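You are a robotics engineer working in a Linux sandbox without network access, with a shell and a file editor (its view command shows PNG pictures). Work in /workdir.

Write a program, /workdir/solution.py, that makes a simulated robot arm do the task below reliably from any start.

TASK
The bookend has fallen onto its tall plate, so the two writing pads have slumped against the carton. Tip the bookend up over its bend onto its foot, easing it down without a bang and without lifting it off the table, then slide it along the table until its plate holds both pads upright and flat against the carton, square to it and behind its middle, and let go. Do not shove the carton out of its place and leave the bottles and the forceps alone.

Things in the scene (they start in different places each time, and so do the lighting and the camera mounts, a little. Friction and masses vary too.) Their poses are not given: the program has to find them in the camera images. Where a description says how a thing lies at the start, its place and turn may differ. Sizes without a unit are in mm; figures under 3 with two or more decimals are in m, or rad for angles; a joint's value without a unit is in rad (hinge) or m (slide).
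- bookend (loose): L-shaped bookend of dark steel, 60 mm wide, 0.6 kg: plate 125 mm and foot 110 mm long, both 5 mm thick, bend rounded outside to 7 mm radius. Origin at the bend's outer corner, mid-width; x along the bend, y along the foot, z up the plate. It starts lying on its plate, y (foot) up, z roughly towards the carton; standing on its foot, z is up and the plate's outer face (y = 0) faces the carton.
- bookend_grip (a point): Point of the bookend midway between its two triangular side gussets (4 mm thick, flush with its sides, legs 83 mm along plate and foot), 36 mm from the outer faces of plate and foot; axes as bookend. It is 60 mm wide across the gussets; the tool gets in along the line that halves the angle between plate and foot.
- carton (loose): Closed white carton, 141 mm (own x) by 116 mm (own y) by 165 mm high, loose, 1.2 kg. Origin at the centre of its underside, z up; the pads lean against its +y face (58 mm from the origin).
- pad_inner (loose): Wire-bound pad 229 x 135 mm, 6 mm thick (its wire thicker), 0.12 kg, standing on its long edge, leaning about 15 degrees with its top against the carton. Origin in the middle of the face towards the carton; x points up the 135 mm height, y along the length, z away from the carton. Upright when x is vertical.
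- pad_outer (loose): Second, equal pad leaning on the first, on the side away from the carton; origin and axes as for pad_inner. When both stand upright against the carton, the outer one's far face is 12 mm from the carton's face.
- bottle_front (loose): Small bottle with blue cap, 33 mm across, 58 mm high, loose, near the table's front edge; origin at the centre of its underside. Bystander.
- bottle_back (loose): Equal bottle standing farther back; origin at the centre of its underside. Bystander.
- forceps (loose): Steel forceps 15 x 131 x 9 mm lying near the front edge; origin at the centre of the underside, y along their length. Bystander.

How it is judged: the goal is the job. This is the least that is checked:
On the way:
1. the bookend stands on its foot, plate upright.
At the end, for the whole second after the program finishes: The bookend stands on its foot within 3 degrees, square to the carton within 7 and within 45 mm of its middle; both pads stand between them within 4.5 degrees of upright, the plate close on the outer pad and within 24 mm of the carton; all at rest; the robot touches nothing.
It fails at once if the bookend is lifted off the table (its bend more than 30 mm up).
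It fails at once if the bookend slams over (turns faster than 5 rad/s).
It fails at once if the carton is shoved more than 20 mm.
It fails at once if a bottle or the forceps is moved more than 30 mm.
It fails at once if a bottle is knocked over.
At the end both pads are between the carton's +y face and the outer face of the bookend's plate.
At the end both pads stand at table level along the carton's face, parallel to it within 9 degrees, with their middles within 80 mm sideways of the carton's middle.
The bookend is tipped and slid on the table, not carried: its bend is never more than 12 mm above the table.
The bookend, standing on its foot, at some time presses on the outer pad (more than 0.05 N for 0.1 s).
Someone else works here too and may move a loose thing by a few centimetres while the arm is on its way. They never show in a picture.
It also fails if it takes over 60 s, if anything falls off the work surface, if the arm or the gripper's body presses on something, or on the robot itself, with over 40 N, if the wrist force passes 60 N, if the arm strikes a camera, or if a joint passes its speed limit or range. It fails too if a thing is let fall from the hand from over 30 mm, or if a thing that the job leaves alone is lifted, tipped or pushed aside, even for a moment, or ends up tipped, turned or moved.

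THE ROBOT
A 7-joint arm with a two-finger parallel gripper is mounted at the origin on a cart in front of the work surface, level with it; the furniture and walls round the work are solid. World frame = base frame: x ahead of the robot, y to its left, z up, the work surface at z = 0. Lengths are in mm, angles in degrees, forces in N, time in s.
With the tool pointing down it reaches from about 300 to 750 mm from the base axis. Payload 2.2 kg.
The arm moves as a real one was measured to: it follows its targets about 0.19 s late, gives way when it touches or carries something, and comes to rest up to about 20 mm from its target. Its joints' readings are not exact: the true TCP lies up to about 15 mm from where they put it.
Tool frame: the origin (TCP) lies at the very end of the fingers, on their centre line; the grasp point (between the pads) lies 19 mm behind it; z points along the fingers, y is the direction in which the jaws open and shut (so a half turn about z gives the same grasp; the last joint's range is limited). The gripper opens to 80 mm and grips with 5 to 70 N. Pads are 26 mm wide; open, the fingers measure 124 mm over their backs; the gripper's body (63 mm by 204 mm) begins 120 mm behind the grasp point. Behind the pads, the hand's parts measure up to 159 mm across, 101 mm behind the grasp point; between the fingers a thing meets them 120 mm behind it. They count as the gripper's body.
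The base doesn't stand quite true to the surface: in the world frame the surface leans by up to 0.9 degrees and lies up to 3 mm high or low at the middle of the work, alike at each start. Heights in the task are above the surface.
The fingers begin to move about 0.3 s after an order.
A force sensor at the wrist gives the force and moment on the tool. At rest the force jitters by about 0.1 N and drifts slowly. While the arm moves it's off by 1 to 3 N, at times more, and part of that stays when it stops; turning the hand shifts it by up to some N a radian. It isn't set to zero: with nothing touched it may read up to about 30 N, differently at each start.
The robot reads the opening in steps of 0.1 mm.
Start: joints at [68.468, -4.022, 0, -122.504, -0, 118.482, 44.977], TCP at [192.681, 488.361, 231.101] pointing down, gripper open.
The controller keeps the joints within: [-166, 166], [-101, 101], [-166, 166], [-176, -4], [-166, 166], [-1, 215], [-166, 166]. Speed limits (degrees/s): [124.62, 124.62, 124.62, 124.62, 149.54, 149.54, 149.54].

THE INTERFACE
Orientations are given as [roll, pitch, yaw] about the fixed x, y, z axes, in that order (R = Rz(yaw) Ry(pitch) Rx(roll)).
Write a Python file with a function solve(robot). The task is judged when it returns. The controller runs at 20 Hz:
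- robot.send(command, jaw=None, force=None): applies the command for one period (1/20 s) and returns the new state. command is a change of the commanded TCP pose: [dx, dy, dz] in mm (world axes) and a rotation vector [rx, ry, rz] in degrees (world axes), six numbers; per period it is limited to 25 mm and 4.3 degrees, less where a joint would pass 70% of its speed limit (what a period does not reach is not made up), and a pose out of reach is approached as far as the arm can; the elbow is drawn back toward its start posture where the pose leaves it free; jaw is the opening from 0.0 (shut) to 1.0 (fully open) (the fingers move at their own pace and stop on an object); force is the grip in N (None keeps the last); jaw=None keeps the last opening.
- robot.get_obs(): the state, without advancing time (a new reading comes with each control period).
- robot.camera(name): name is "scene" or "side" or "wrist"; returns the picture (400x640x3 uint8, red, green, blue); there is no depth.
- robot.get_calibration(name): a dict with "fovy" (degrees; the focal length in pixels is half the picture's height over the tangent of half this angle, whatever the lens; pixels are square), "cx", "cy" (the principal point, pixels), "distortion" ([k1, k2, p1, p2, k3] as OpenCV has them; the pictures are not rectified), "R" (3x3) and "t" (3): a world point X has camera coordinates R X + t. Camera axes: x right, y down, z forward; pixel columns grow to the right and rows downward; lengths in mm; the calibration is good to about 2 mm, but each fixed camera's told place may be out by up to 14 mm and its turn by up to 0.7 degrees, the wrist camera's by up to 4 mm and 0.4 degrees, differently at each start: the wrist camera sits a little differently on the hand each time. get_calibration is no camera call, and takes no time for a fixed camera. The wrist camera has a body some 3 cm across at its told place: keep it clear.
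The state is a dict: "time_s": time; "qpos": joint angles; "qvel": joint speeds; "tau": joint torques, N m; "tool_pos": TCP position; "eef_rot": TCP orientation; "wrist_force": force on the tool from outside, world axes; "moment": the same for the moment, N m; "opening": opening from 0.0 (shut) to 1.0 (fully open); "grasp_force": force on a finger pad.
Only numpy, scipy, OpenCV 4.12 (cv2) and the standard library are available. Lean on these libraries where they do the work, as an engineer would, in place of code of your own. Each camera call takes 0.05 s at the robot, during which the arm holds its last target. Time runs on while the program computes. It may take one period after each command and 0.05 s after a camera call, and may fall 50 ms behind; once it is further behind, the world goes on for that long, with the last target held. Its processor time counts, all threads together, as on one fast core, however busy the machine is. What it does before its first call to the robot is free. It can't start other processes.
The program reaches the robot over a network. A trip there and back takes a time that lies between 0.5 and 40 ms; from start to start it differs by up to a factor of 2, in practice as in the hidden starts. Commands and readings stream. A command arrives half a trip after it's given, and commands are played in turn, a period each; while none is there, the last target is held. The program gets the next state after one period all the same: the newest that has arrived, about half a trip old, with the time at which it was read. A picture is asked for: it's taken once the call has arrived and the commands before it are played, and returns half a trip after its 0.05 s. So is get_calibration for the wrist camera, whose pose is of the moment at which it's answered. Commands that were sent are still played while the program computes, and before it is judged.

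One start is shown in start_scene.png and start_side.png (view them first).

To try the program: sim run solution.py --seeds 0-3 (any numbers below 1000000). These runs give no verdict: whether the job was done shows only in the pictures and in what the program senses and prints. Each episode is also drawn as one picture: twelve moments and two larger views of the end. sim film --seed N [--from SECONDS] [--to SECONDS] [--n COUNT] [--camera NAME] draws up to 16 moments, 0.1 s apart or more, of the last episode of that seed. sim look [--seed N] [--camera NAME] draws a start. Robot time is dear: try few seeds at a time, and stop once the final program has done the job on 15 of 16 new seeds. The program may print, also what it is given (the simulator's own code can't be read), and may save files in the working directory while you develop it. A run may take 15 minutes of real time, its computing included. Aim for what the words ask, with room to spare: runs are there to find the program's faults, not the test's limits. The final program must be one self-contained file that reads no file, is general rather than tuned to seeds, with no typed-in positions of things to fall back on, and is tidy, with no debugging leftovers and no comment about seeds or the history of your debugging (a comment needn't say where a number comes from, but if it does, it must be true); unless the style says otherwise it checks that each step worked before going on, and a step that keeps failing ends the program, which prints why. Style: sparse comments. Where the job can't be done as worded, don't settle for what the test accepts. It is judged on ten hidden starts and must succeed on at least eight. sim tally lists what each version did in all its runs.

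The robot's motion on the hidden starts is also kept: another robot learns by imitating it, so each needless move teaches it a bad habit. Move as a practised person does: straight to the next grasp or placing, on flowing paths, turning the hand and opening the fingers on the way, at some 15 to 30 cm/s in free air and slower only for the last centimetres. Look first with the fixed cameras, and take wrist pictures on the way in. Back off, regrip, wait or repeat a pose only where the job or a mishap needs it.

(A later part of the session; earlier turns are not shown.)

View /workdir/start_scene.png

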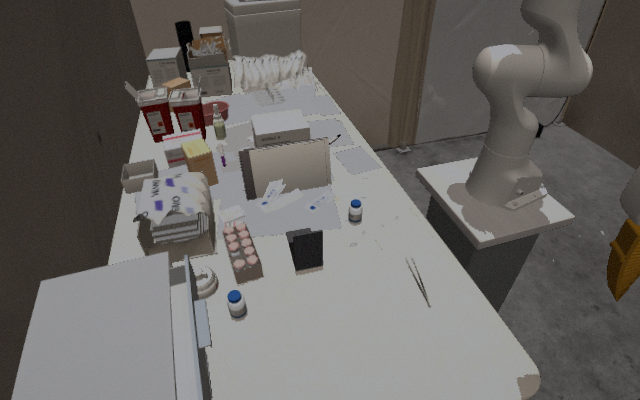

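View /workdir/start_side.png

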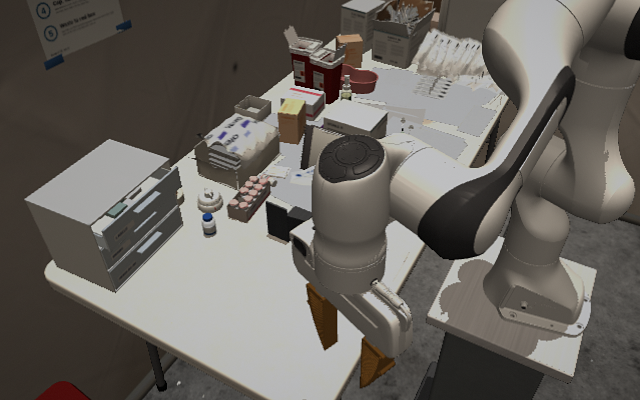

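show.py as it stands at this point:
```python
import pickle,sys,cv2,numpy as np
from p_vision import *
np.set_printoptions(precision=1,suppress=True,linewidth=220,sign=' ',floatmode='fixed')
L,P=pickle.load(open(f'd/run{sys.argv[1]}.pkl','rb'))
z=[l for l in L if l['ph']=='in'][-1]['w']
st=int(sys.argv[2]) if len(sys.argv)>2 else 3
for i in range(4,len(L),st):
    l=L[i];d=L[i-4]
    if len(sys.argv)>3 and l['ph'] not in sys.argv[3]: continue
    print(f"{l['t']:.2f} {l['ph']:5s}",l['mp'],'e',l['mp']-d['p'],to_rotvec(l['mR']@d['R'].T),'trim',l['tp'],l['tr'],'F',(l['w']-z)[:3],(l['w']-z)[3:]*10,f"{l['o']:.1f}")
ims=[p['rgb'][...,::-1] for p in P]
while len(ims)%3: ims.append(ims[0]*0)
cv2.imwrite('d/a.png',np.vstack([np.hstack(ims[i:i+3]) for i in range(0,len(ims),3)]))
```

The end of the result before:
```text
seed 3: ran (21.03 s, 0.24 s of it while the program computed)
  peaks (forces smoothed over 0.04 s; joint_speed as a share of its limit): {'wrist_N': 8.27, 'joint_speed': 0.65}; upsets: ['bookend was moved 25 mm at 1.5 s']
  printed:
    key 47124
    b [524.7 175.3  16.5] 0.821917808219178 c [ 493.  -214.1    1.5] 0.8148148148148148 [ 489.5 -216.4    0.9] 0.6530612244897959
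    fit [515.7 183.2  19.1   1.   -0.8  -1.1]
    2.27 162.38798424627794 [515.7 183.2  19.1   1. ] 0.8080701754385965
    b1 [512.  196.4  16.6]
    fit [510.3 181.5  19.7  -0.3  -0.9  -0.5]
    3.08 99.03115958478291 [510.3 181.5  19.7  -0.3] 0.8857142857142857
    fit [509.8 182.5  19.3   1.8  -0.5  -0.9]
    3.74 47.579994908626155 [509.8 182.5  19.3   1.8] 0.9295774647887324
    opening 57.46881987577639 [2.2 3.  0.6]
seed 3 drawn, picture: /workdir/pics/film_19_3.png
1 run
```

```bash
cd /workdir; python3 show.py 47124 3
```

View /workdir/pics/film_19_3.png

View /workdir/d/a.png

```text
0.45 in    [ 192.1  484.8  226.9] e [-0.4  0.5 -0.4] [-0.0  0.0 -0.1] trim [ 0.2 -0.2  0.0] [ 0.0 -0.0  0.0] F [-0.7 -0.3  0.2] [ 13.4   4.3   0.4] 80.0
0.60 in    [ 199.5  478.1  224.2] e [-1.6  4.2 -3.0] [-0.4  0.2 -0.5] trim [ 0.5 -0.7  0.3] [ 0.0 -0.0  0.1] F [-1.2  1.2  0.6] [ 14.1   4.7   0.4] 80.0
0.75 in    [ 218.4  459.1  221.9] e [-0.1  6.0 -4.9] [-0.9  0.6 -0.7] trim [ 0.9 -2.3  1.5] [ 0.2 -0.1  0.2] F [-0.8  0.5  0.4] [ 14.1   4.3   0.5] 80.0
0.90 in    [ 247.7  428.9  221.8] e [ 3.5  6.6 -3.7] [-1.0  0.8 -0.8] trim [ 0.5 -4.1  2.9] [ 0.5 -0.3  0.4] F [ 0.5  1.8 -0.9] [ 13.5   3.4   0.4] 80.0
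1.05 in    [ 279.6  392.3  222.3] e [ 7.4  3.6 -0.8] [-0.7  0.9 -0.9] trim [-0.9 -5.8  3.7] [ 0.8 -0.6  0.7] F [ 0.1  0.5 -1.7] [ 12.3   2.9   0.3] 80.0
1.20 in    [ 307.9  354.8  221.2] e [ 7.6 -0.5  1.4] [-0.4  0.8 -0.8] trim [-3.2 -6.5  3.7] [ 0.9 -0.8  1.0] F [ 0.2 -0.8 -0.3] [ 11.5   3.1   0.4] 80.0
1.35 in    [ 333.7  317.7  217.4] e [ 5.2 -4.2  2.0] [-0.2  0.5 -0.5] trim [-5.2 -5.9  3.2] [ 1.0 -1.0  1.2] F [-0.4 -1.3  2.0] [ 10.8   3.5   0.3] 80.0
1.50 in    [ 359.2  280.8  211.2] e [ 2.6 -8.0  1.4] [-0.5 -0.1 -0.0] trim [-6.6 -4.3  2.6] [ 1.1 -1.1  1.3] F [-0.9 -0.5 -1.3] [ 9.5  3.3  0.3] 80.0
1.65 in    [ 382.6  247.5  203.6] e [-2.3 -8.5  0.8] [-0.3 -0.1  0.3] trim [-6.9 -2.0  2.3] [ 1.2 -1.1  1.2] F [-1.0 -0.5  0.8] [ 8.4  3.0  0.2] 80.0
1.80 in    [ 403.4  218.1  197.0] e [-9.9 -5.6  2.8] [ 0.6  0.2  0.4] trim [-5.7  0.0  2.0] [ 1.3 -1.1  1.1] F [ 0.7 -1.2  0.6] [ 7.1  2.6  0.0] 80.0
1.95 in    [ 422.0  192.2  187.9] e [-17.6  -2.2   3.6] [ 1.8  0.3  0.2] trim [-3.5  0.8  1.5] [ 1.0 -1.1  1.1] F [ 0.5 -3.1  0.3] [ 5.1  3.7  0.5] 80.0
2.10 in    [ 444.6  170.5  178.2] e [-17.5   0.4   4.4] [ 2.4 -0.4 -0.4] trim [-1.2  1.0  0.9] [ 0.4 -1.2  1.1] F [-1.3 -1.2  0.7] [ 3.6  2.9  0.0] 80.0
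2.56 in    [ 491.0  131.5  149.3] e [  9.7 -18.8 -13.5] [ 2.9 -1.0  3.0] trim [ 1.1  0.8  0.3] [-0.2 -1.0  1.2] F [-0.0 -0.6  0.1] [ 2.3  2.0 -0.3] 80.0
2.71 in    [ 492.7  135.6  148.0] e [-4.8  1.1 -3.3] [ 0.2 -0.8  1.5] trim [ 3.5  1.2  0.5] [ 0.2 -0.8  1.4] F [-0.6  0.3 -0.0] [ 3.7  3.0  0.4] 80.0
2.86 in    [ 499.9  134.2  146.7] e [-8.7  6.2  7.2] [ 0.0 -0.9  0.3] trim [ 5.5  0.1  0.1] [ 0.3 -0.5  1.2] F [-0.1 -0.5  0.9] [ 3.2  2.3  0.3] 80.0
3.01 in    [ 512.2  123.5  135.7] e [-6.0  1.6  9.0] [-0.3 -0.8 -0.2] trim [ 7.0 -0.9 -1.5] [ 0.3 -0.3  1.2] F [-0.6 -1.2  0.7] [ 1.3  1.2 -0.1] 80.0
3.23 in    [ 524.8  113.8  108.8] e [-1.1 -4.7 -3.9] [-0.5 -0.1  0.4] trim [ 8.2 -0.3 -3.1] [ 0.5 -0.1  1.3] F [ 0.2 -2.1  0.1] [-0.0  0.0 -0.1] 80.0
3.38 in    [ 528.1  115.2   92.5] e [-0.3 -2.6 -5.3] [-1.1  0.2  0.4] trim [ 8.8  0.9 -2.6] [ 0.9 -0.1  1.3] F [-0.3 -1.1  0.1] [ 0.5 -0.2 -0.2] 80.0
3.52 in    [ 529.5  119.6   78.1] e [ 0.5 -0.6 -6.1] [-0.9  0.5  0.6] trim [ 8.7  1.5 -0.9] [ 1.2 -0.2  1.1] F [-0.1 -0.4 -0.2] [ 0.1 -0.8 -0.2] 80.0
3.67 in    [ 527.6  125.7   68.2] e [-1.1  0.9 -4.1] [-0.0  1.1  1.1] trim [ 8.7  1.5  0.8] [ 1.4 -0.4  0.9] F [-0.2 -0.6  0.1] [ 0.2 -0.6  0.1] 80.0
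3.89 in    [ 527.9  132.6   59.4] e [ 0.2  2.7 -2.7] [ 0.5  1.0  1.2] trim [ 8.9  1.2  1.3] [ 1.3 -0.7  0.5] F [-0.3 -0.5  0.1] [ 0.0 -0.4  0.1] 80.0
4.04 in    [ 530.6  136.7   55.2] e [ 4.7  1.0  0.9] [ 0.6  0.5  1.3] trim [ 8.3  0.9  1.1] [ 1.1 -1.0  0.2] F [ 0.5 -1.3  0.6] [ 0.2 -0.6 -0.3] 80.0
4.19 in    [ 530.2  141.7   48.1] e [ 6.1  0.5  0.7] [ 0.5  0.1  1.2] trim [ 6.7  0.7  0.8] [ 0.9 -1.1 -0.2] F [ 0.5 -0.2 -0.2] [ 0.1 -0.5 -0.3] 80.0
4.34 in    [ 527.5  146.3   40.2] e [ 5.0  0.5 -1.1] [ 0.3 -0.0  1.0] trim [ 4.9  0.5  0.8] [ 0.8 -1.1 -0.5] F [-0.1 -1.3 -0.2] [ 0.2 -0.2 -0.1] 80.0
4.49 in    [ 524.7  150.2   33.6] e [ 3.5  0.5 -2.7] [ 0.3 -0.1  0.7] trim [ 3.6  0.4  1.3] [ 0.7 -1.1 -0.8] F [-0.2 -0.2  0.4] [ 0.2 -0.1 -0.0] 80.0
4.64 in    [ 522.6  153.6   28.6] e [ 2.5  0.5 -3.4] [ 0.3 -0.2  0.5] trim [ 2.7  0.2  2.2] [ 0.6 -1.1 -1.0] F [-0.6 -0.1  0.3] [ 0.1  0.0 -0.0] 80.0
4.79 in    [ 521.2  156.6   25.1] e [ 2.1  0.7 -3.3] [ 0.5 -0.3  0.3] trim [ 2.0  0.1  3.2] [ 0.5 -1.0 -1.1] F [-0.0 -0.7 -0.0] [ 0.1  0.0 -0.0] 80.0
4.94 close [ 520.5  159.5   22.7] e [ 2.2  1.2 -2.7] [ 0.6 -0.4  0.1] trim [ 1.3 -0.2  4.1] [ 0.3 -0.9 -1.2] F [-0.5 -0.6 -0.1] [ 0.0  0.2 -0.0] 80.0
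5.09 close [ 520.3  162.0   21.4] e [ 2.6  2.0 -1.8] [ 0.8 -0.5 -0.1] trim [ 0.6 -0.6  4.9] [ 0.1 -0.7 -1.2] F [ 0.0 -1.0  0.2] [-0.1  0.2 -0.1] 80.0
5.24 close [ 520.8  163.4   21.9] e [ 3.1  3.3 -1.3] [ 1.0 -0.5 -0.5] trim [ 0.1 -1.0  5.2] [-0.0 -0.6 -1.2] F [ 0.1 -0.7  0.2] [-0.1  0.1 -0.2] 80.0
5.39 close [ 520.7  163.2   23.0] e [ 3.0  3.2 -0.2] [ 1.0 -0.4 -0.5] trim [ 0.1 -1.0  5.2] [-0.0 -0.6 -1.2] F [-0.1 -0.7  0.3] [-0.0  0.2 -0.1] 80.0
5.54 close [ 520.7  163.1   23.8] e [ 3.0  3.1  0.6] [ 1.0 -0.4 -0.6] trim [ 0.1 -1.0  5.2] [-0.0 -0.6 -1.2] F [ 0.2 -0.8 -0.0] [-0.1  0.2 -0.1] 78.8
5.69 close [ 520.6  163.1   24.0] e [ 2.9  3.1  0.7] [ 1.0 -0.4 -0.6] trim [ 0.1 -1.0  5.2] [-0.0 -0.6 -1.2] F [-0.1 -0.6  0.1] [-0.1  0.2 -0.1] 66.0
5.84 close [ 519.8  163.1   23.8] e [ 2.1  3.0  0.6] [ 1.0 -0.3 -0.6] trim [ 0.1 -1.0  5.2] [-0.0 -0.6 -1.2] F [-0.1 -0.9  0.1] [-0.4  0.6  0.4] 57.5
5.99 close [ 519.8  163.0   23.8] e [ 2.1  3.0  0.6] [ 1.0 -0.3 -0.6] trim [ 0.1 -1.0  5.2] [-0.0 -0.6 -1.2] F [-0.3 -0.7  0.2] [-0.4  0.7  0.5] 57.5
6.14 close [ 519.8  163.0   23.8] e [ 2.2  3.0  0.6] [ 1.0 -0.3 -0.6] trim [ 0.1 -1.0  5.2] [-0.0 -0.6 -1.2] F [-0.1 -0.8  0.1] [-0.6  0.7  0.5] 57.5
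6.36 tip   [ 519.9  163.0   23.8] e [ 2.2  3.0  0.6] [ 1.0 -0.3 -0.6] trim [-0.4 -1.6  4.8] [-0.2 -0.6 -1.1] F [ 0.1 -0.6  0.0] [-0.7  0.4  0.3] 57.5
6.51 tip   [ 519.9  162.9   23.8] e [ 2.3  2.9  0.5] [ 0.9 -0.4 -0.5] trim [-1.0 -2.5  4.2] [-0.5 -0.5 -0.9] F [-0.0 -0.6  0.9] [ 2.9  0.2 -0.2] 57.5
6.66 tip   [ 520.1  163.2   24.1] e [ 2.6  2.8  0.5] [ 0.9 -0.2 -0.3] trim [-1.7 -3.4  3.8] [-0.8 -0.4 -0.8] F [-0.2  0.5  0.8] [ 5.1  0.4 -0.0] 57.5
6.81 tip   [ 520.2  163.7   24.8] e [ 3.0  2.5  0.6] [ 1.0 -0.0 -0.2] trim [-2.5 -4.2  3.4] [-1.1 -0.3 -0.7] F [ 0.1  0.5  1.0] [ 7.2  0.0 -0.5] 57.5
6.96 tip   [ 520.3  164.4   26.0] e [ 3.5  2.0  0.9] [ 1.0  0.2 -0.0] trim [-3.5 -4.9  3.0] [-1.4 -0.4 -0.6] F [ 0.2  0.7  1.8] [ 9.3  0.1 -0.4] 57.5
7.11 tip   [ 520.3  166.3   27.6] e [ 4.0  2.2  1.4] [ 0.7  0.3  0.1] trim [-4.6 -5.5  2.9] [-1.7 -0.4 -0.6] F [ 1.2  0.5  1.9] [10.5 -0.6 -1.1] 57.5
7.26 tip   [ 520.0  169.2   29.3] e [ 4.5  3.1  2.0] [ 0.2  0.2  0.2] trim [-5.9 -6.2  2.8] [-1.8 -0.5 -0.7] F [ 1.1 -0.2  1.8] [10.5 -2.3 -1.6] 57.5
7.41 tip   [ 519.1  172.3   30.9] e [ 4.4  3.7  2.6] [-0.2  0.0  0.2] trim [-7.2 -7.2  2.7] [-1.8 -0.5 -0.7] F [ 1.5  0.2  1.7] [12.4 -3.5 -1.6] 57.5
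7.56 tip   [ 516.3  174.5   32.4] e [ 2.6  3.3  3.0] [-0.5  0.1  0.3] trim [-8.4 -8.3  2.7] [-1.7 -0.6 -0.8] F [ 1.9 -0.3  2.2] [14.1 -3.1 -0.9] 57.5
7.71 tip   [ 512.5  176.2   33.5] e [-0.2  2.0  3.4] [-0.8  0.2  0.3] trim [-8.9 -9.2  2.7] [-1.6 -0.6 -0.9] F [ 1.0 -0.0  2.5] [15.3 -2.5 -0.1] 57.5
7.86 tip   [ 508.4  177.8   34.3] e [-3.2  0.4  3.6] [-0.9  0.4  0.2] trim [-8.6 -9.6  2.8] [-1.3 -0.7 -1.0] F [ 0.1 -0.8  2.3] [16.0 -0.8  0.5] 57.5
8.01 tip   [ 506.1  181.0   34.4] e [-4.4  0.5  3.5] [-0.4 -0.1  0.1] trim [-7.5 -9.7  2.7] [-1.1 -0.8 -1.0] F [ 1.2 -0.3  0.2] [16.4 -1.2  1.1] 57.5
8.16 tip   [ 500.4  183.1   34.1] e [-8.9 -0.7  3.2] [ 0.4 -0.2  0.1] trim [-5.8 -9.7  2.1] [-1.0 -0.7 -1.1] F [ 0.5 -0.5  0.4] [17.9 -0.2  1.5] 57.5
8.31 tip   [ 494.1  184.2   33.7] e [-14.1  -2.7   3.2] [ 0.9  0.2 -0.0] trim [-3.5 -9.5  1.5] [-1.2 -0.7 -1.1] F [ 0.1 -0.1  0.6] [ 20.1   2.0   1.4] 57.5
8.46 tip   [ 492.1  186.5   33.1] e [-15.1  -3.3   3.2] [ 1.2  0.5 -0.2] trim [-1.2 -9.0  1.0] [-1.5 -0.8 -1.0] F [ 0.1  0.4  1.2] [ 22.4   3.7   1.4] 57.5
8.61 tip   [ 491.5  189.7   32.4] e [-14.7  -2.7   3.2] [ 1.1  0.8 -0.4] trim [ 1.1 -8.5  0.7] [-1.9 -1.0 -1.0] F [-0.8  0.6  1.8] [ 22.6   6.6   0.1] 57.5
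8.76 tip   [ 491.6  192.0   31.4] e [-13.9  -2.7   3.1] [ 0.8  0.8 -0.5] trim [ 3.4 -8.1  0.6] [-2.2 -1.2 -0.8] F [-1.5  0.7  2.1] [21.7  7.2 -0.7] 57.5
8.91 tip   [ 493.2  193.3   30.4] e [-11.7  -3.3   2.9] [ 0.5  0.6 -0.6] trim [ 5.7 -7.6  0.6] [-2.4 -1.5 -0.7] F [-1.5 -0.1  2.4] [20.9  7.3 -1.4] 57.5
9.06 tip   [ 495.5  194.2   29.4] e [-8.7 -3.9  2.8] [ 0.1  0.4 -0.7] trim [ 7.9 -6.9  0.7] [-2.5 -1.6 -0.5] F [-1.6  0.7  2.9] [19.8  7.2 -2.0] 57.5
9.21 tip   [ 498.3  194.8   28.8] e [-5.6 -4.3  2.8] [-0.2  0.2 -0.7] trim [ 9.9 -5.8  1.0] [-2.5 -1.7 -0.3] F [-2.6 -0.7  5.5] [16.5  7.1 -3.2] 57.5
9.36 tip   [ 501.5  195.7   29.1] e [-2.2 -4.1  3.4] [-0.3  0.0 -0.6] trim [11.3 -4.5  1.9] [-2.4 -1.8 -0.1] F [-2.5 -1.4  5.0] [19.5  7.6 -2.6] 57.5
9.51 tip   [ 505.3  197.1   29.1] e [ 1.6 -2.8  3.5] [-0.2 -0.3 -0.6] trim [11.5 -3.4  2.5] [-2.3 -1.8  0.1] F [-1.0 -1.4  3.5] [23.9  8.3 -1.4] 57.5
9.66 tip   [ 506.9  197.6   29.1] e [ 3.3 -2.2  3.6] [-0.3 -0.4 -0.6] trim [10.8 -2.6  2.8] [-2.2 -1.7  0.3] F [-1.3 -1.3  2.7] [25.3  8.7 -1.1] 57.5
10.00 slide [ 507.2  197.9   29.4] e [ 3.5 -2.0  3.9] [-0.5 -0.5 -0.4] trim [ 9.8 -2.0  2.9] [-2.2 -1.5  0.4] F [-0.6 -1.6  1.7] [ 26.2   7.8   0.1] 57.5
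10.15 slide [ 507.2  197.9   29.5] e [ 3.6 -2.0  3.9] [-0.5 -0.6 -0.4] trim [ 8.7 -1.4  2.7] [-2.0 -1.4  0.5] F [-0.9 -1.3  1.5] [27.2  8.9 -0.4] 57.5
10.30 slide [ 507.4  197.6   29.6] e [ 3.9  0.7  4.0] [-0.5 -0.6 -0.2] trim [ 7.7 -1.0  2.4] [-1.8 -1.2  0.6] F [-1.2  0.1  1.0] [ 31.7   9.7   0.5] 57.5
10.45 slide [ 508.6  194.8   29.2] e [ 5.6  6.0  3.7] [-0.5 -0.7  0.2] trim [ 6.4 -1.7  2.0] [-1.7 -1.0  0.7] F [-1.4  1.2  1.5] [ 31.9   8.4   1.5] 57.5
10.60 slide [ 510.9  184.8   29.1] e [ 8.7  8.7  3.6] [-0.8 -0.8  0.3] trim [ 4.8 -3.4  2.3] [-1.5 -0.8  0.6] F [-0.4  1.5  3.8] [ 28.6   6.7   2.1] 57.5
10.75 slide [ 511.4  168.6   29.2] e [ 10.2   9.1   3.6] [-1.0 -0.7  0.5] trim [ 3.2 -5.0  2.6] [-1.2 -0.6  0.5] F [ 0.4  2.5  2.6] [ 29.7   5.0   2.8] 57.5
10.90 slide [ 509.7  147.9   29.1] e [ 9.7  8.0  3.5] [-0.9 -0.5  0.4] trim [ 1.4 -6.5  2.7] [-0.9 -0.4  0.4] F [-0.5  1.1  2.8] [ 28.8   4.0   3.1] 57.5
11.05 slide [ 507.1  122.7   29.1] e [ 8.4  4.9  3.5] [-0.8 -0.1  0.1] trim [-0.4 -7.9  2.8] [-0.7 -0.3  0.3] F [-0.2  1.6  2.9] [ 27.7   3.7   2.8] 57.5
11.20 slide [ 504.4   95.4   29.1] e [ 7.2  1.5  3.5] [-0.8  0.1 -0.0] trim [-2.4 -8.8  2.8] [-0.4 -0.3  0.2] F [ 0.5  2.3  2.7] [ 27.0   3.1   2.6] 57.5
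11.35 slide [ 501.1   68.5   29.0] e [ 5.4 -0.7  3.4] [-0.6  0.2 -0.1] trim [-4.4 -9.0  2.7] [-0.2 -0.3  0.3] F [ 0.2  1.4  2.6] [ 27.4   3.0   2.5] 57.5
11.50 slide [ 497.2   42.3   28.9] e [ 3.1 -1.8  3.3] [-0.4  0.2 -0.0] trim [-5.8 -8.7  2.6] [-0.1 -0.4  0.3] F [ 0.0  0.9  1.8] [ 27.4   2.7   2.4] 57.5
11.65 slide [ 493.5   17.5   28.8] e [ 0.8 -2.1  3.3] [-0.2  0.2 -0.0] trim [-6.5 -8.1  2.5] [ 0.0 -0.4  0.3] F [ 1.0 -0.2  1.3] [ 27.3   2.5   2.3] 57.5
11.80 slide [490.2  -5.6  28.8] e [-1.0 -1.8  3.2] [-0.1  0.2  0.0] trim [-6.5 -7.5  2.2] [ 0.1 -0.5  0.3] F [-0.9  1.1  1.0] [ 27.0   2.4   2.1] 57.5
11.95 slide [487.9 -26.5  28.8] e [-2.1 -1.3  3.2] [ 0.1  0.2  0.0] trim [-6.1 -7.0  2.0] [ 0.1 -0.5  0.3] F [ 0.9  1.6  1.2] [ 26.7   2.2   2.0] 57.5
12.10 slide [486.3 -44.7  28.8] e [-2.5 -0.7  3.2] [ 0.1  0.1  0.0] trim [-5.4 -6.7  1.7] [ 0.1 -0.6  0.3] F [-0.3  0.3  2.5] [ 26.2   2.0   1.8] 57.5
12.25 slide [485.5 -59.6  28.9] e [-2.5 -0.1  3.3] [ 0.1  0.1  0.0] trim [-4.6 -6.5  1.7] [ 0.0 -0.6  0.3] F [-0.3  0.7  3.2] [ 25.8   1.9   1.8] 57.5
12.40 slide [485.1 -70.4  28.9] e [-2.1  0.4  3.3] [ 0.2  0.1  0.0] trim [-3.9 -6.5  1.9] [-0.0 -0.6  0.3] F [ 0.1  0.8  2.6] [ 25.8   1.9   1.7] 57.5
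12.55 slide [485.1 -76.9  29.0] e [-1.7  0.4  3.4] [ 0.1  0.0 -0.0] trim [-3.3 -6.7  1.8] [-0.1 -0.7  0.2] F [-0.2  0.3  2.1] [ 26.1   2.1   1.4] 57.5
12.70 slide [485.3 -79.4  29.0] e [-1.5 -0.8  3.4] [ 0.1  0.0 -0.1] trim [-2.8 -6.7  1.7] [-0.1 -0.7  0.3] F [-0.3  0.7  1.3] [ 27.2   2.4   1.1] 57.5
13.04 push  [485.3 -79.7  28.9] e [-1.4 -1.1  3.3] [ 0.2 -0.1 -0.1] trim [-2.4 -6.4  1.8] [-0.1 -0.6  0.3] F [-1.2  0.6  3.1] [23.1  3.9 -1.1] 57.5
13.19 push  [485.6 -80.2  28.9] e [-1.2 -0.6  3.4] [ 0.1 -0.1  0.0] trim [-2.0 -6.2  2.1] [-0.2 -0.6  0.3] F [-1.0  1.0  2.5] [25.0  3.4 -0.2] 57.5
13.34 push  [486.1 -82.2  29.0] e [-0.7  0.4  3.4] [ 0.1 -0.1  0.1] trim [-1.7 -6.2  2.1] [-0.2 -0.6  0.3] F [-0.6  1.0  2.7] [ 26.9   2.3   1.3] 57.5
13.49 push  [486.5 -85.2  29.1] e [-0.4  0.4  3.5] [ 0.0 -0.0  0.0] trim [-1.5 -6.3  2.1] [-0.2 -0.6  0.3] F [ 0.3  1.3  2.0] [ 27.6   2.1   1.2] 57.5
13.64 push  [487.0 -88.5  29.1] e [ 0.0  0.1  3.6] [ 0.0 -0.0 -0.0] trim [-1.4 -6.4  1.8] [-0.2 -0.6  0.2] F [ 0.1  1.0  2.2] [ 27.6   2.2   1.1] 57.5
13.79 push  [487.7 -91.7  29.2] e [ 0.6 -0.1  3.6] [-0.0 -0.0 -0.0] trim [-1.5 -6.4  1.8] [-0.2 -0.6  0.3] F [-0.6  0.6  3.0] [ 27.5   2.3   1.0] 57.5
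13.94 push  [488.3 -94.6  29.2] e [ 1.1  0.0  3.6] [-0.0 -0.0 -0.0] trim [-1.7 -6.4  1.9] [-0.2 -0.6  0.3] F [-0.9  1.8  2.8] [ 27.8   2.7   0.7] 57.5
14.09 push  [488.6 -96.1  29.2] e [ 1.3  1.5  3.7] [ 0.0 -0.0  0.1] trim [-2.0 -6.5  2.0] [-0.2 -0.6  0.3] F [-0.9  2.2  2.2] [ 28.5   2.4   1.2] 57.5
14.24 push  [488.8 -98.4  29.2] e [ 1.4  2.2  3.7] [ 0.0 -0.1  0.2] trim [-2.4 -7.1  2.0] [-0.3 -0.5  0.2] F [-0.3  1.9  1.8] [ 28.5   2.0   1.7] 57.5
14.39 push  [ 488.9 -101.8   29.3] e [ 1.5  1.8  3.7] [ 0.0 -0.1  0.2] trim [-2.9 -7.7  1.9] [-0.3 -0.5  0.2] F [-0.2  1.8  2.5] [ 28.4   1.6   2.0] 57.5
14.54 push  [ 488.9 -105.8   29.3] e [ 1.4  0.8  3.7] [ 0.0 -0.1  0.1] trim [-3.3 -8.1  1.9] [-0.3 -0.5  0.1] F [-0.2  1.9  2.2] [ 28.2   1.5   2.0] 57.5
14.69 push  [ 488.7 -109.6   29.3] e [ 1.1  0.0  3.8] [ 0.0 -0.1  0.1] trim [-3.7 -8.3  1.9] [-0.3 -0.5  0.1] F [-0.1  1.8  2.1] [ 28.1   1.3   2.3] 57.5
14.84 push  [ 488.5 -112.9   29.4] e [ 0.8 -0.3  3.8] [ 0.0 -0.1  0.0] trim [-4.0 -8.3  1.9] [-0.3 -0.5  0.1] F [-0.3  1.1  2.2] [ 28.0   1.3   2.3] 57.5
14.99 push  [ 488.3 -116.0   29.4] e [ 0.6 -0.4  3.8] [-0.0 -0.0 -0.0] trim [-4.2 -8.2  2.0] [-0.3 -0.4  0.1] F [ 0.0  1.7  2.2] [ 27.9   1.2   2.3] 57.5
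15.14 push  [ 488.1 -118.9   29.4] e [ 0.3 -0.3  3.9] [-0.0 -0.0 -0.0] trim [-4.4 -8.1  2.0] [-0.3 -0.4  0.1] F [ 0.3  1.9  2.8] [ 27.9   1.3   2.1] 57.5
15.29 push  [ 487.9 -121.8   29.5] e [ 0.0 -0.2  3.9] [-0.0 -0.0 -0.0] trim [-4.4 -8.0  2.1] [-0.3 -0.4  0.1] F [-0.2  1.4  2.6] [ 27.9   1.2   2.1] 57.5
15.44 push  [ 487.8 -124.8   29.5] e [-0.2 -0.2  3.9] [-0.0  0.0 -0.0] trim [-4.4 -7.9  2.1] [-0.3 -0.4  0.1] F [-0.1  1.1  2.2] [ 27.8   1.4   1.9] 57.5
15.59 push  [ 487.8 -127.8   29.6] e [-0.3 -0.2  4.0] [-0.0  0.0 -0.0] trim [-4.4 -7.8  2.1] [-0.3 -0.4  0.1] F [-0.1  1.3  1.8] [ 28.0   1.7   1.9] 57.5
15.74 push  [ 487.8 -129.0   29.6] e [-0.4  1.6  4.0] [ 0.1  0.0  0.0] trim [-4.3 -7.9  2.2] [-0.3 -0.4  0.1] F [-0.1  3.6  2.8] [ 29.2   2.3   0.6] 57.5
15.89 push  [ 487.8 -129.1   29.5] e [-0.4  4.5  4.0] [ 0.2 -0.0  0.2] trim [-4.2 -8.7  2.4] [-0.3 -0.4  0.1] F [-0.7  4.7  3.4] [ 30.4   3.2   0.0] 57.5
16.04 push  [ 488.1 -129.7   29.5] e [-0.2  6.9  4.0] [ 0.3 -0.1  0.3] trim [ -4.0 -10.3   2.8] [-0.4 -0.4  0.0] F [-1.5  5.5  3.3] [ 32.3   3.9   0.6] 57.5
16.19 push  [ 489.0 -132.0   29.5] e [ 0.6  7.6  4.0] [ 0.4 -0.1  0.5] trim [ -4.0 -12.4   3.0] [-0.5 -0.4 -0.1] F [-0.5  6.5  3.6] [ 33.2   3.3   0.9] 57.5
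16.34 push  [ 489.5 -135.8   29.5] e [ 1.0  6.8  4.0] [ 0.5 -0.2  0.4] trim [ -4.2 -14.5   3.4] [-0.6 -0.3 -0.2] F [-0.3  6.2  2.8] [ 34.1   2.6   1.4] 57.5
16.49 push  [ 489.6 -139.9   29.6] e [ 1.1  4.7  4.0] [ 0.4 -0.2  0.3] trim [ -4.6 -16.4   3.6] [-0.8 -0.3 -0.3] F [-0.1  5.9  2.6] [ 33.8   1.4   2.8] 57.5
16.83 out   [ 489.7 -142.5   29.6] e [ 1.1  2.1  4.0] [ 0.4 -0.2  0.2] trim [ -4.7 -16.8   3.7] [-0.8 -0.3 -0.3] F [-0.6  6.1  3.3] [ 32.6   2.1   1.9] 57.5
16.98 out   [ 489.7 -142.5   29.6] e [ 1.2  2.1  4.0] [ 0.5 -0.2  0.2] trim [ -4.7 -16.8   3.7] [-0.8 -0.3 -0.3] F [-1.6  6.2  4.5] [29.9  4.0 -0.2] 57.5
17.13 out   [ 489.1 -143.7   29.4] e [ 0.6  0.9  3.8] [ 0.5 -0.2  0.1] trim [ -4.7 -16.8   3.7] [-0.8 -0.3 -0.3] F [ 0.3  0.7 -0.5] [ 28.4   3.5   1.6] 62.2
17.28 out   [ 484.8 -153.0   28.6] e [-3.7 -8.4  3.0] [ 0.3  0.2 -0.5] trim [ -4.7 -16.8   3.7] [-0.8 -0.3 -0.3] F [ 0.2 -1.4 -1.5] [ 27.5   3.7   0.9] 76.3
17.43 out   [ 483.3 -156.9   28.3] e [ -5.2 -12.4   2.7] [ 0.2  0.3 -0.7] trim [ -4.7 -16.8   3.7] [-0.8 -0.3 -0.3] F [-0.3  0.5  0.3] [ 28.9   3.5   1.6] 79.9
17.58 out   [ 483.6 -155.2   27.8] e [ -5.0 -10.6   2.2] [ 0.3  0.3 -0.6] trim [ -4.7 -16.8   3.7] [-0.8 -0.3 -0.3] F [-0.1 -0.5 -0.3] [ 27.8   3.5   1.2] 80.0
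17.73 out   [ 483.5 -155.2   27.5] e [ -5.0 -10.6   1.9] [ 0.3  0.3 -0.5] trim [ -4.7 -16.8   3.7] [-0.8 -0.3 -0.3] F [ 0.2 -0.5 -0.2] [ 27.7   3.5   1.3] 80.0
17.88 out   [ 483.4 -155.5   27.2] e [ -5.1 -10.9   1.6] [ 0.3  0.4 -0.5] trim [ -3.7 -14.7   3.3] [-0.9 -0.4 -0.2] F [ 0.1 -0.7 -0.3] [ 27.4   3.4   1.1] 80.0
18.03 out   [ 483.7 -153.4   26.5] e [-4.8 -9.6 -0.3] [ 0.4  0.4 -0.3] trim [ -2.6 -12.5   3.1] [-1.0 -0.5 -0.0] F [-0.1 -1.4  0.3] [ 27.4   3.6   1.2] 80.0
18.18 out   [ 484.8 -148.2   27.6] e [-3.6 -8.2 -4.8] [ 0.4  0.4  0.1] trim [ -1.6 -10.4   3.5] [-1.1 -0.6  0.0] F [ 0.5 -1.6 -0.6] [ 27.9   3.6   1.1] 80.0
18.33 out   [ 487.3 -141.7   35.2] e [-1.0 -7.8 -6.4] [ 0.1  0.1  0.5] trim [-0.9 -8.6  4.8] [-1.3 -0.7 -0.0] F [-0.2  0.4  0.3] [ 28.0   3.8   1.1] 80.0
18.48 out   [ 490.2 -133.6   48.2] e [ 2.2 -7.6 -5.2] [-0.2 -0.6  0.5] trim [-1.0 -6.7  6.3] [-1.2 -0.7 -0.2] F [ 0.2 -0.1  0.3] [ 27.8   3.9   1.3] 80.0
18.63 out   [ 491.1 -122.7   63.4] e [ 3.3 -5.7 -3.4] [-0.4 -1.2  0.1] trim [-1.7 -4.8  7.5] [-1.1 -0.4 -0.3] F [-0.0 -0.8  0.2] [ 27.8   4.0   1.3] 80.0
18.78 out   [ 490.1 -111.0   78.7] e [ 2.6 -3.2 -1.7] [-0.4 -1.2 -0.1] trim [-2.6 -3.3  8.3] [-1.0 -0.1 -0.3] F [-0.3 -0.6 -0.3] [ 27.9   3.9   1.3] 80.0
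18.93 out   [ 488.8 -100.6   93.1] e [ 1.5 -1.4 -0.2] [-0.3 -1.0 -0.1] trim [-3.3 -2.6  8.7] [-0.9  0.3 -0.3] F [ 0.1 -0.7  0.5] [ 27.8   3.9   1.3] 80.0
19.08 out   [487.6 -92.4 105.3] e [ 0.5 -0.6  0.9] [-0.2 -0.7 -0.1] trim [-3.7 -2.2  8.6] [-0.8  0.5 -0.3] F [-0.0 -0.6 -0.2] [ 27.7   3.8   1.3] 80.0
19.23 out   [486.8 -86.8 113.9] e [-0.2 -0.6  1.3] [-0.1 -0.4 -0.0] trim [-3.7 -2.1  8.3] [-0.8  0.7 -0.3] F [-0.3 -1.1  0.0] [ 27.5   3.9   1.2] 80.0
19.38 out   [486.2 -84.2 118.0] e [-0.7 -0.6  1.3] [ 0.0 -0.3  0.0] trim [-3.6 -1.9  7.9] [-0.8  0.8 -0.3] F [ 0.1 -1.1  0.1] [ 27.5   3.8   1.3] 80.0
19.53 out   [485.7 -83.6 118.5] e [-1.2 -0.3  1.5] [ 0.0 -0.1  0.1] trim [-3.4 -1.7  7.5] [-0.8  0.9 -0.3] F [ 0.1 -0.8 -0.0] [ 27.5   3.7   1.2] 80.0
```

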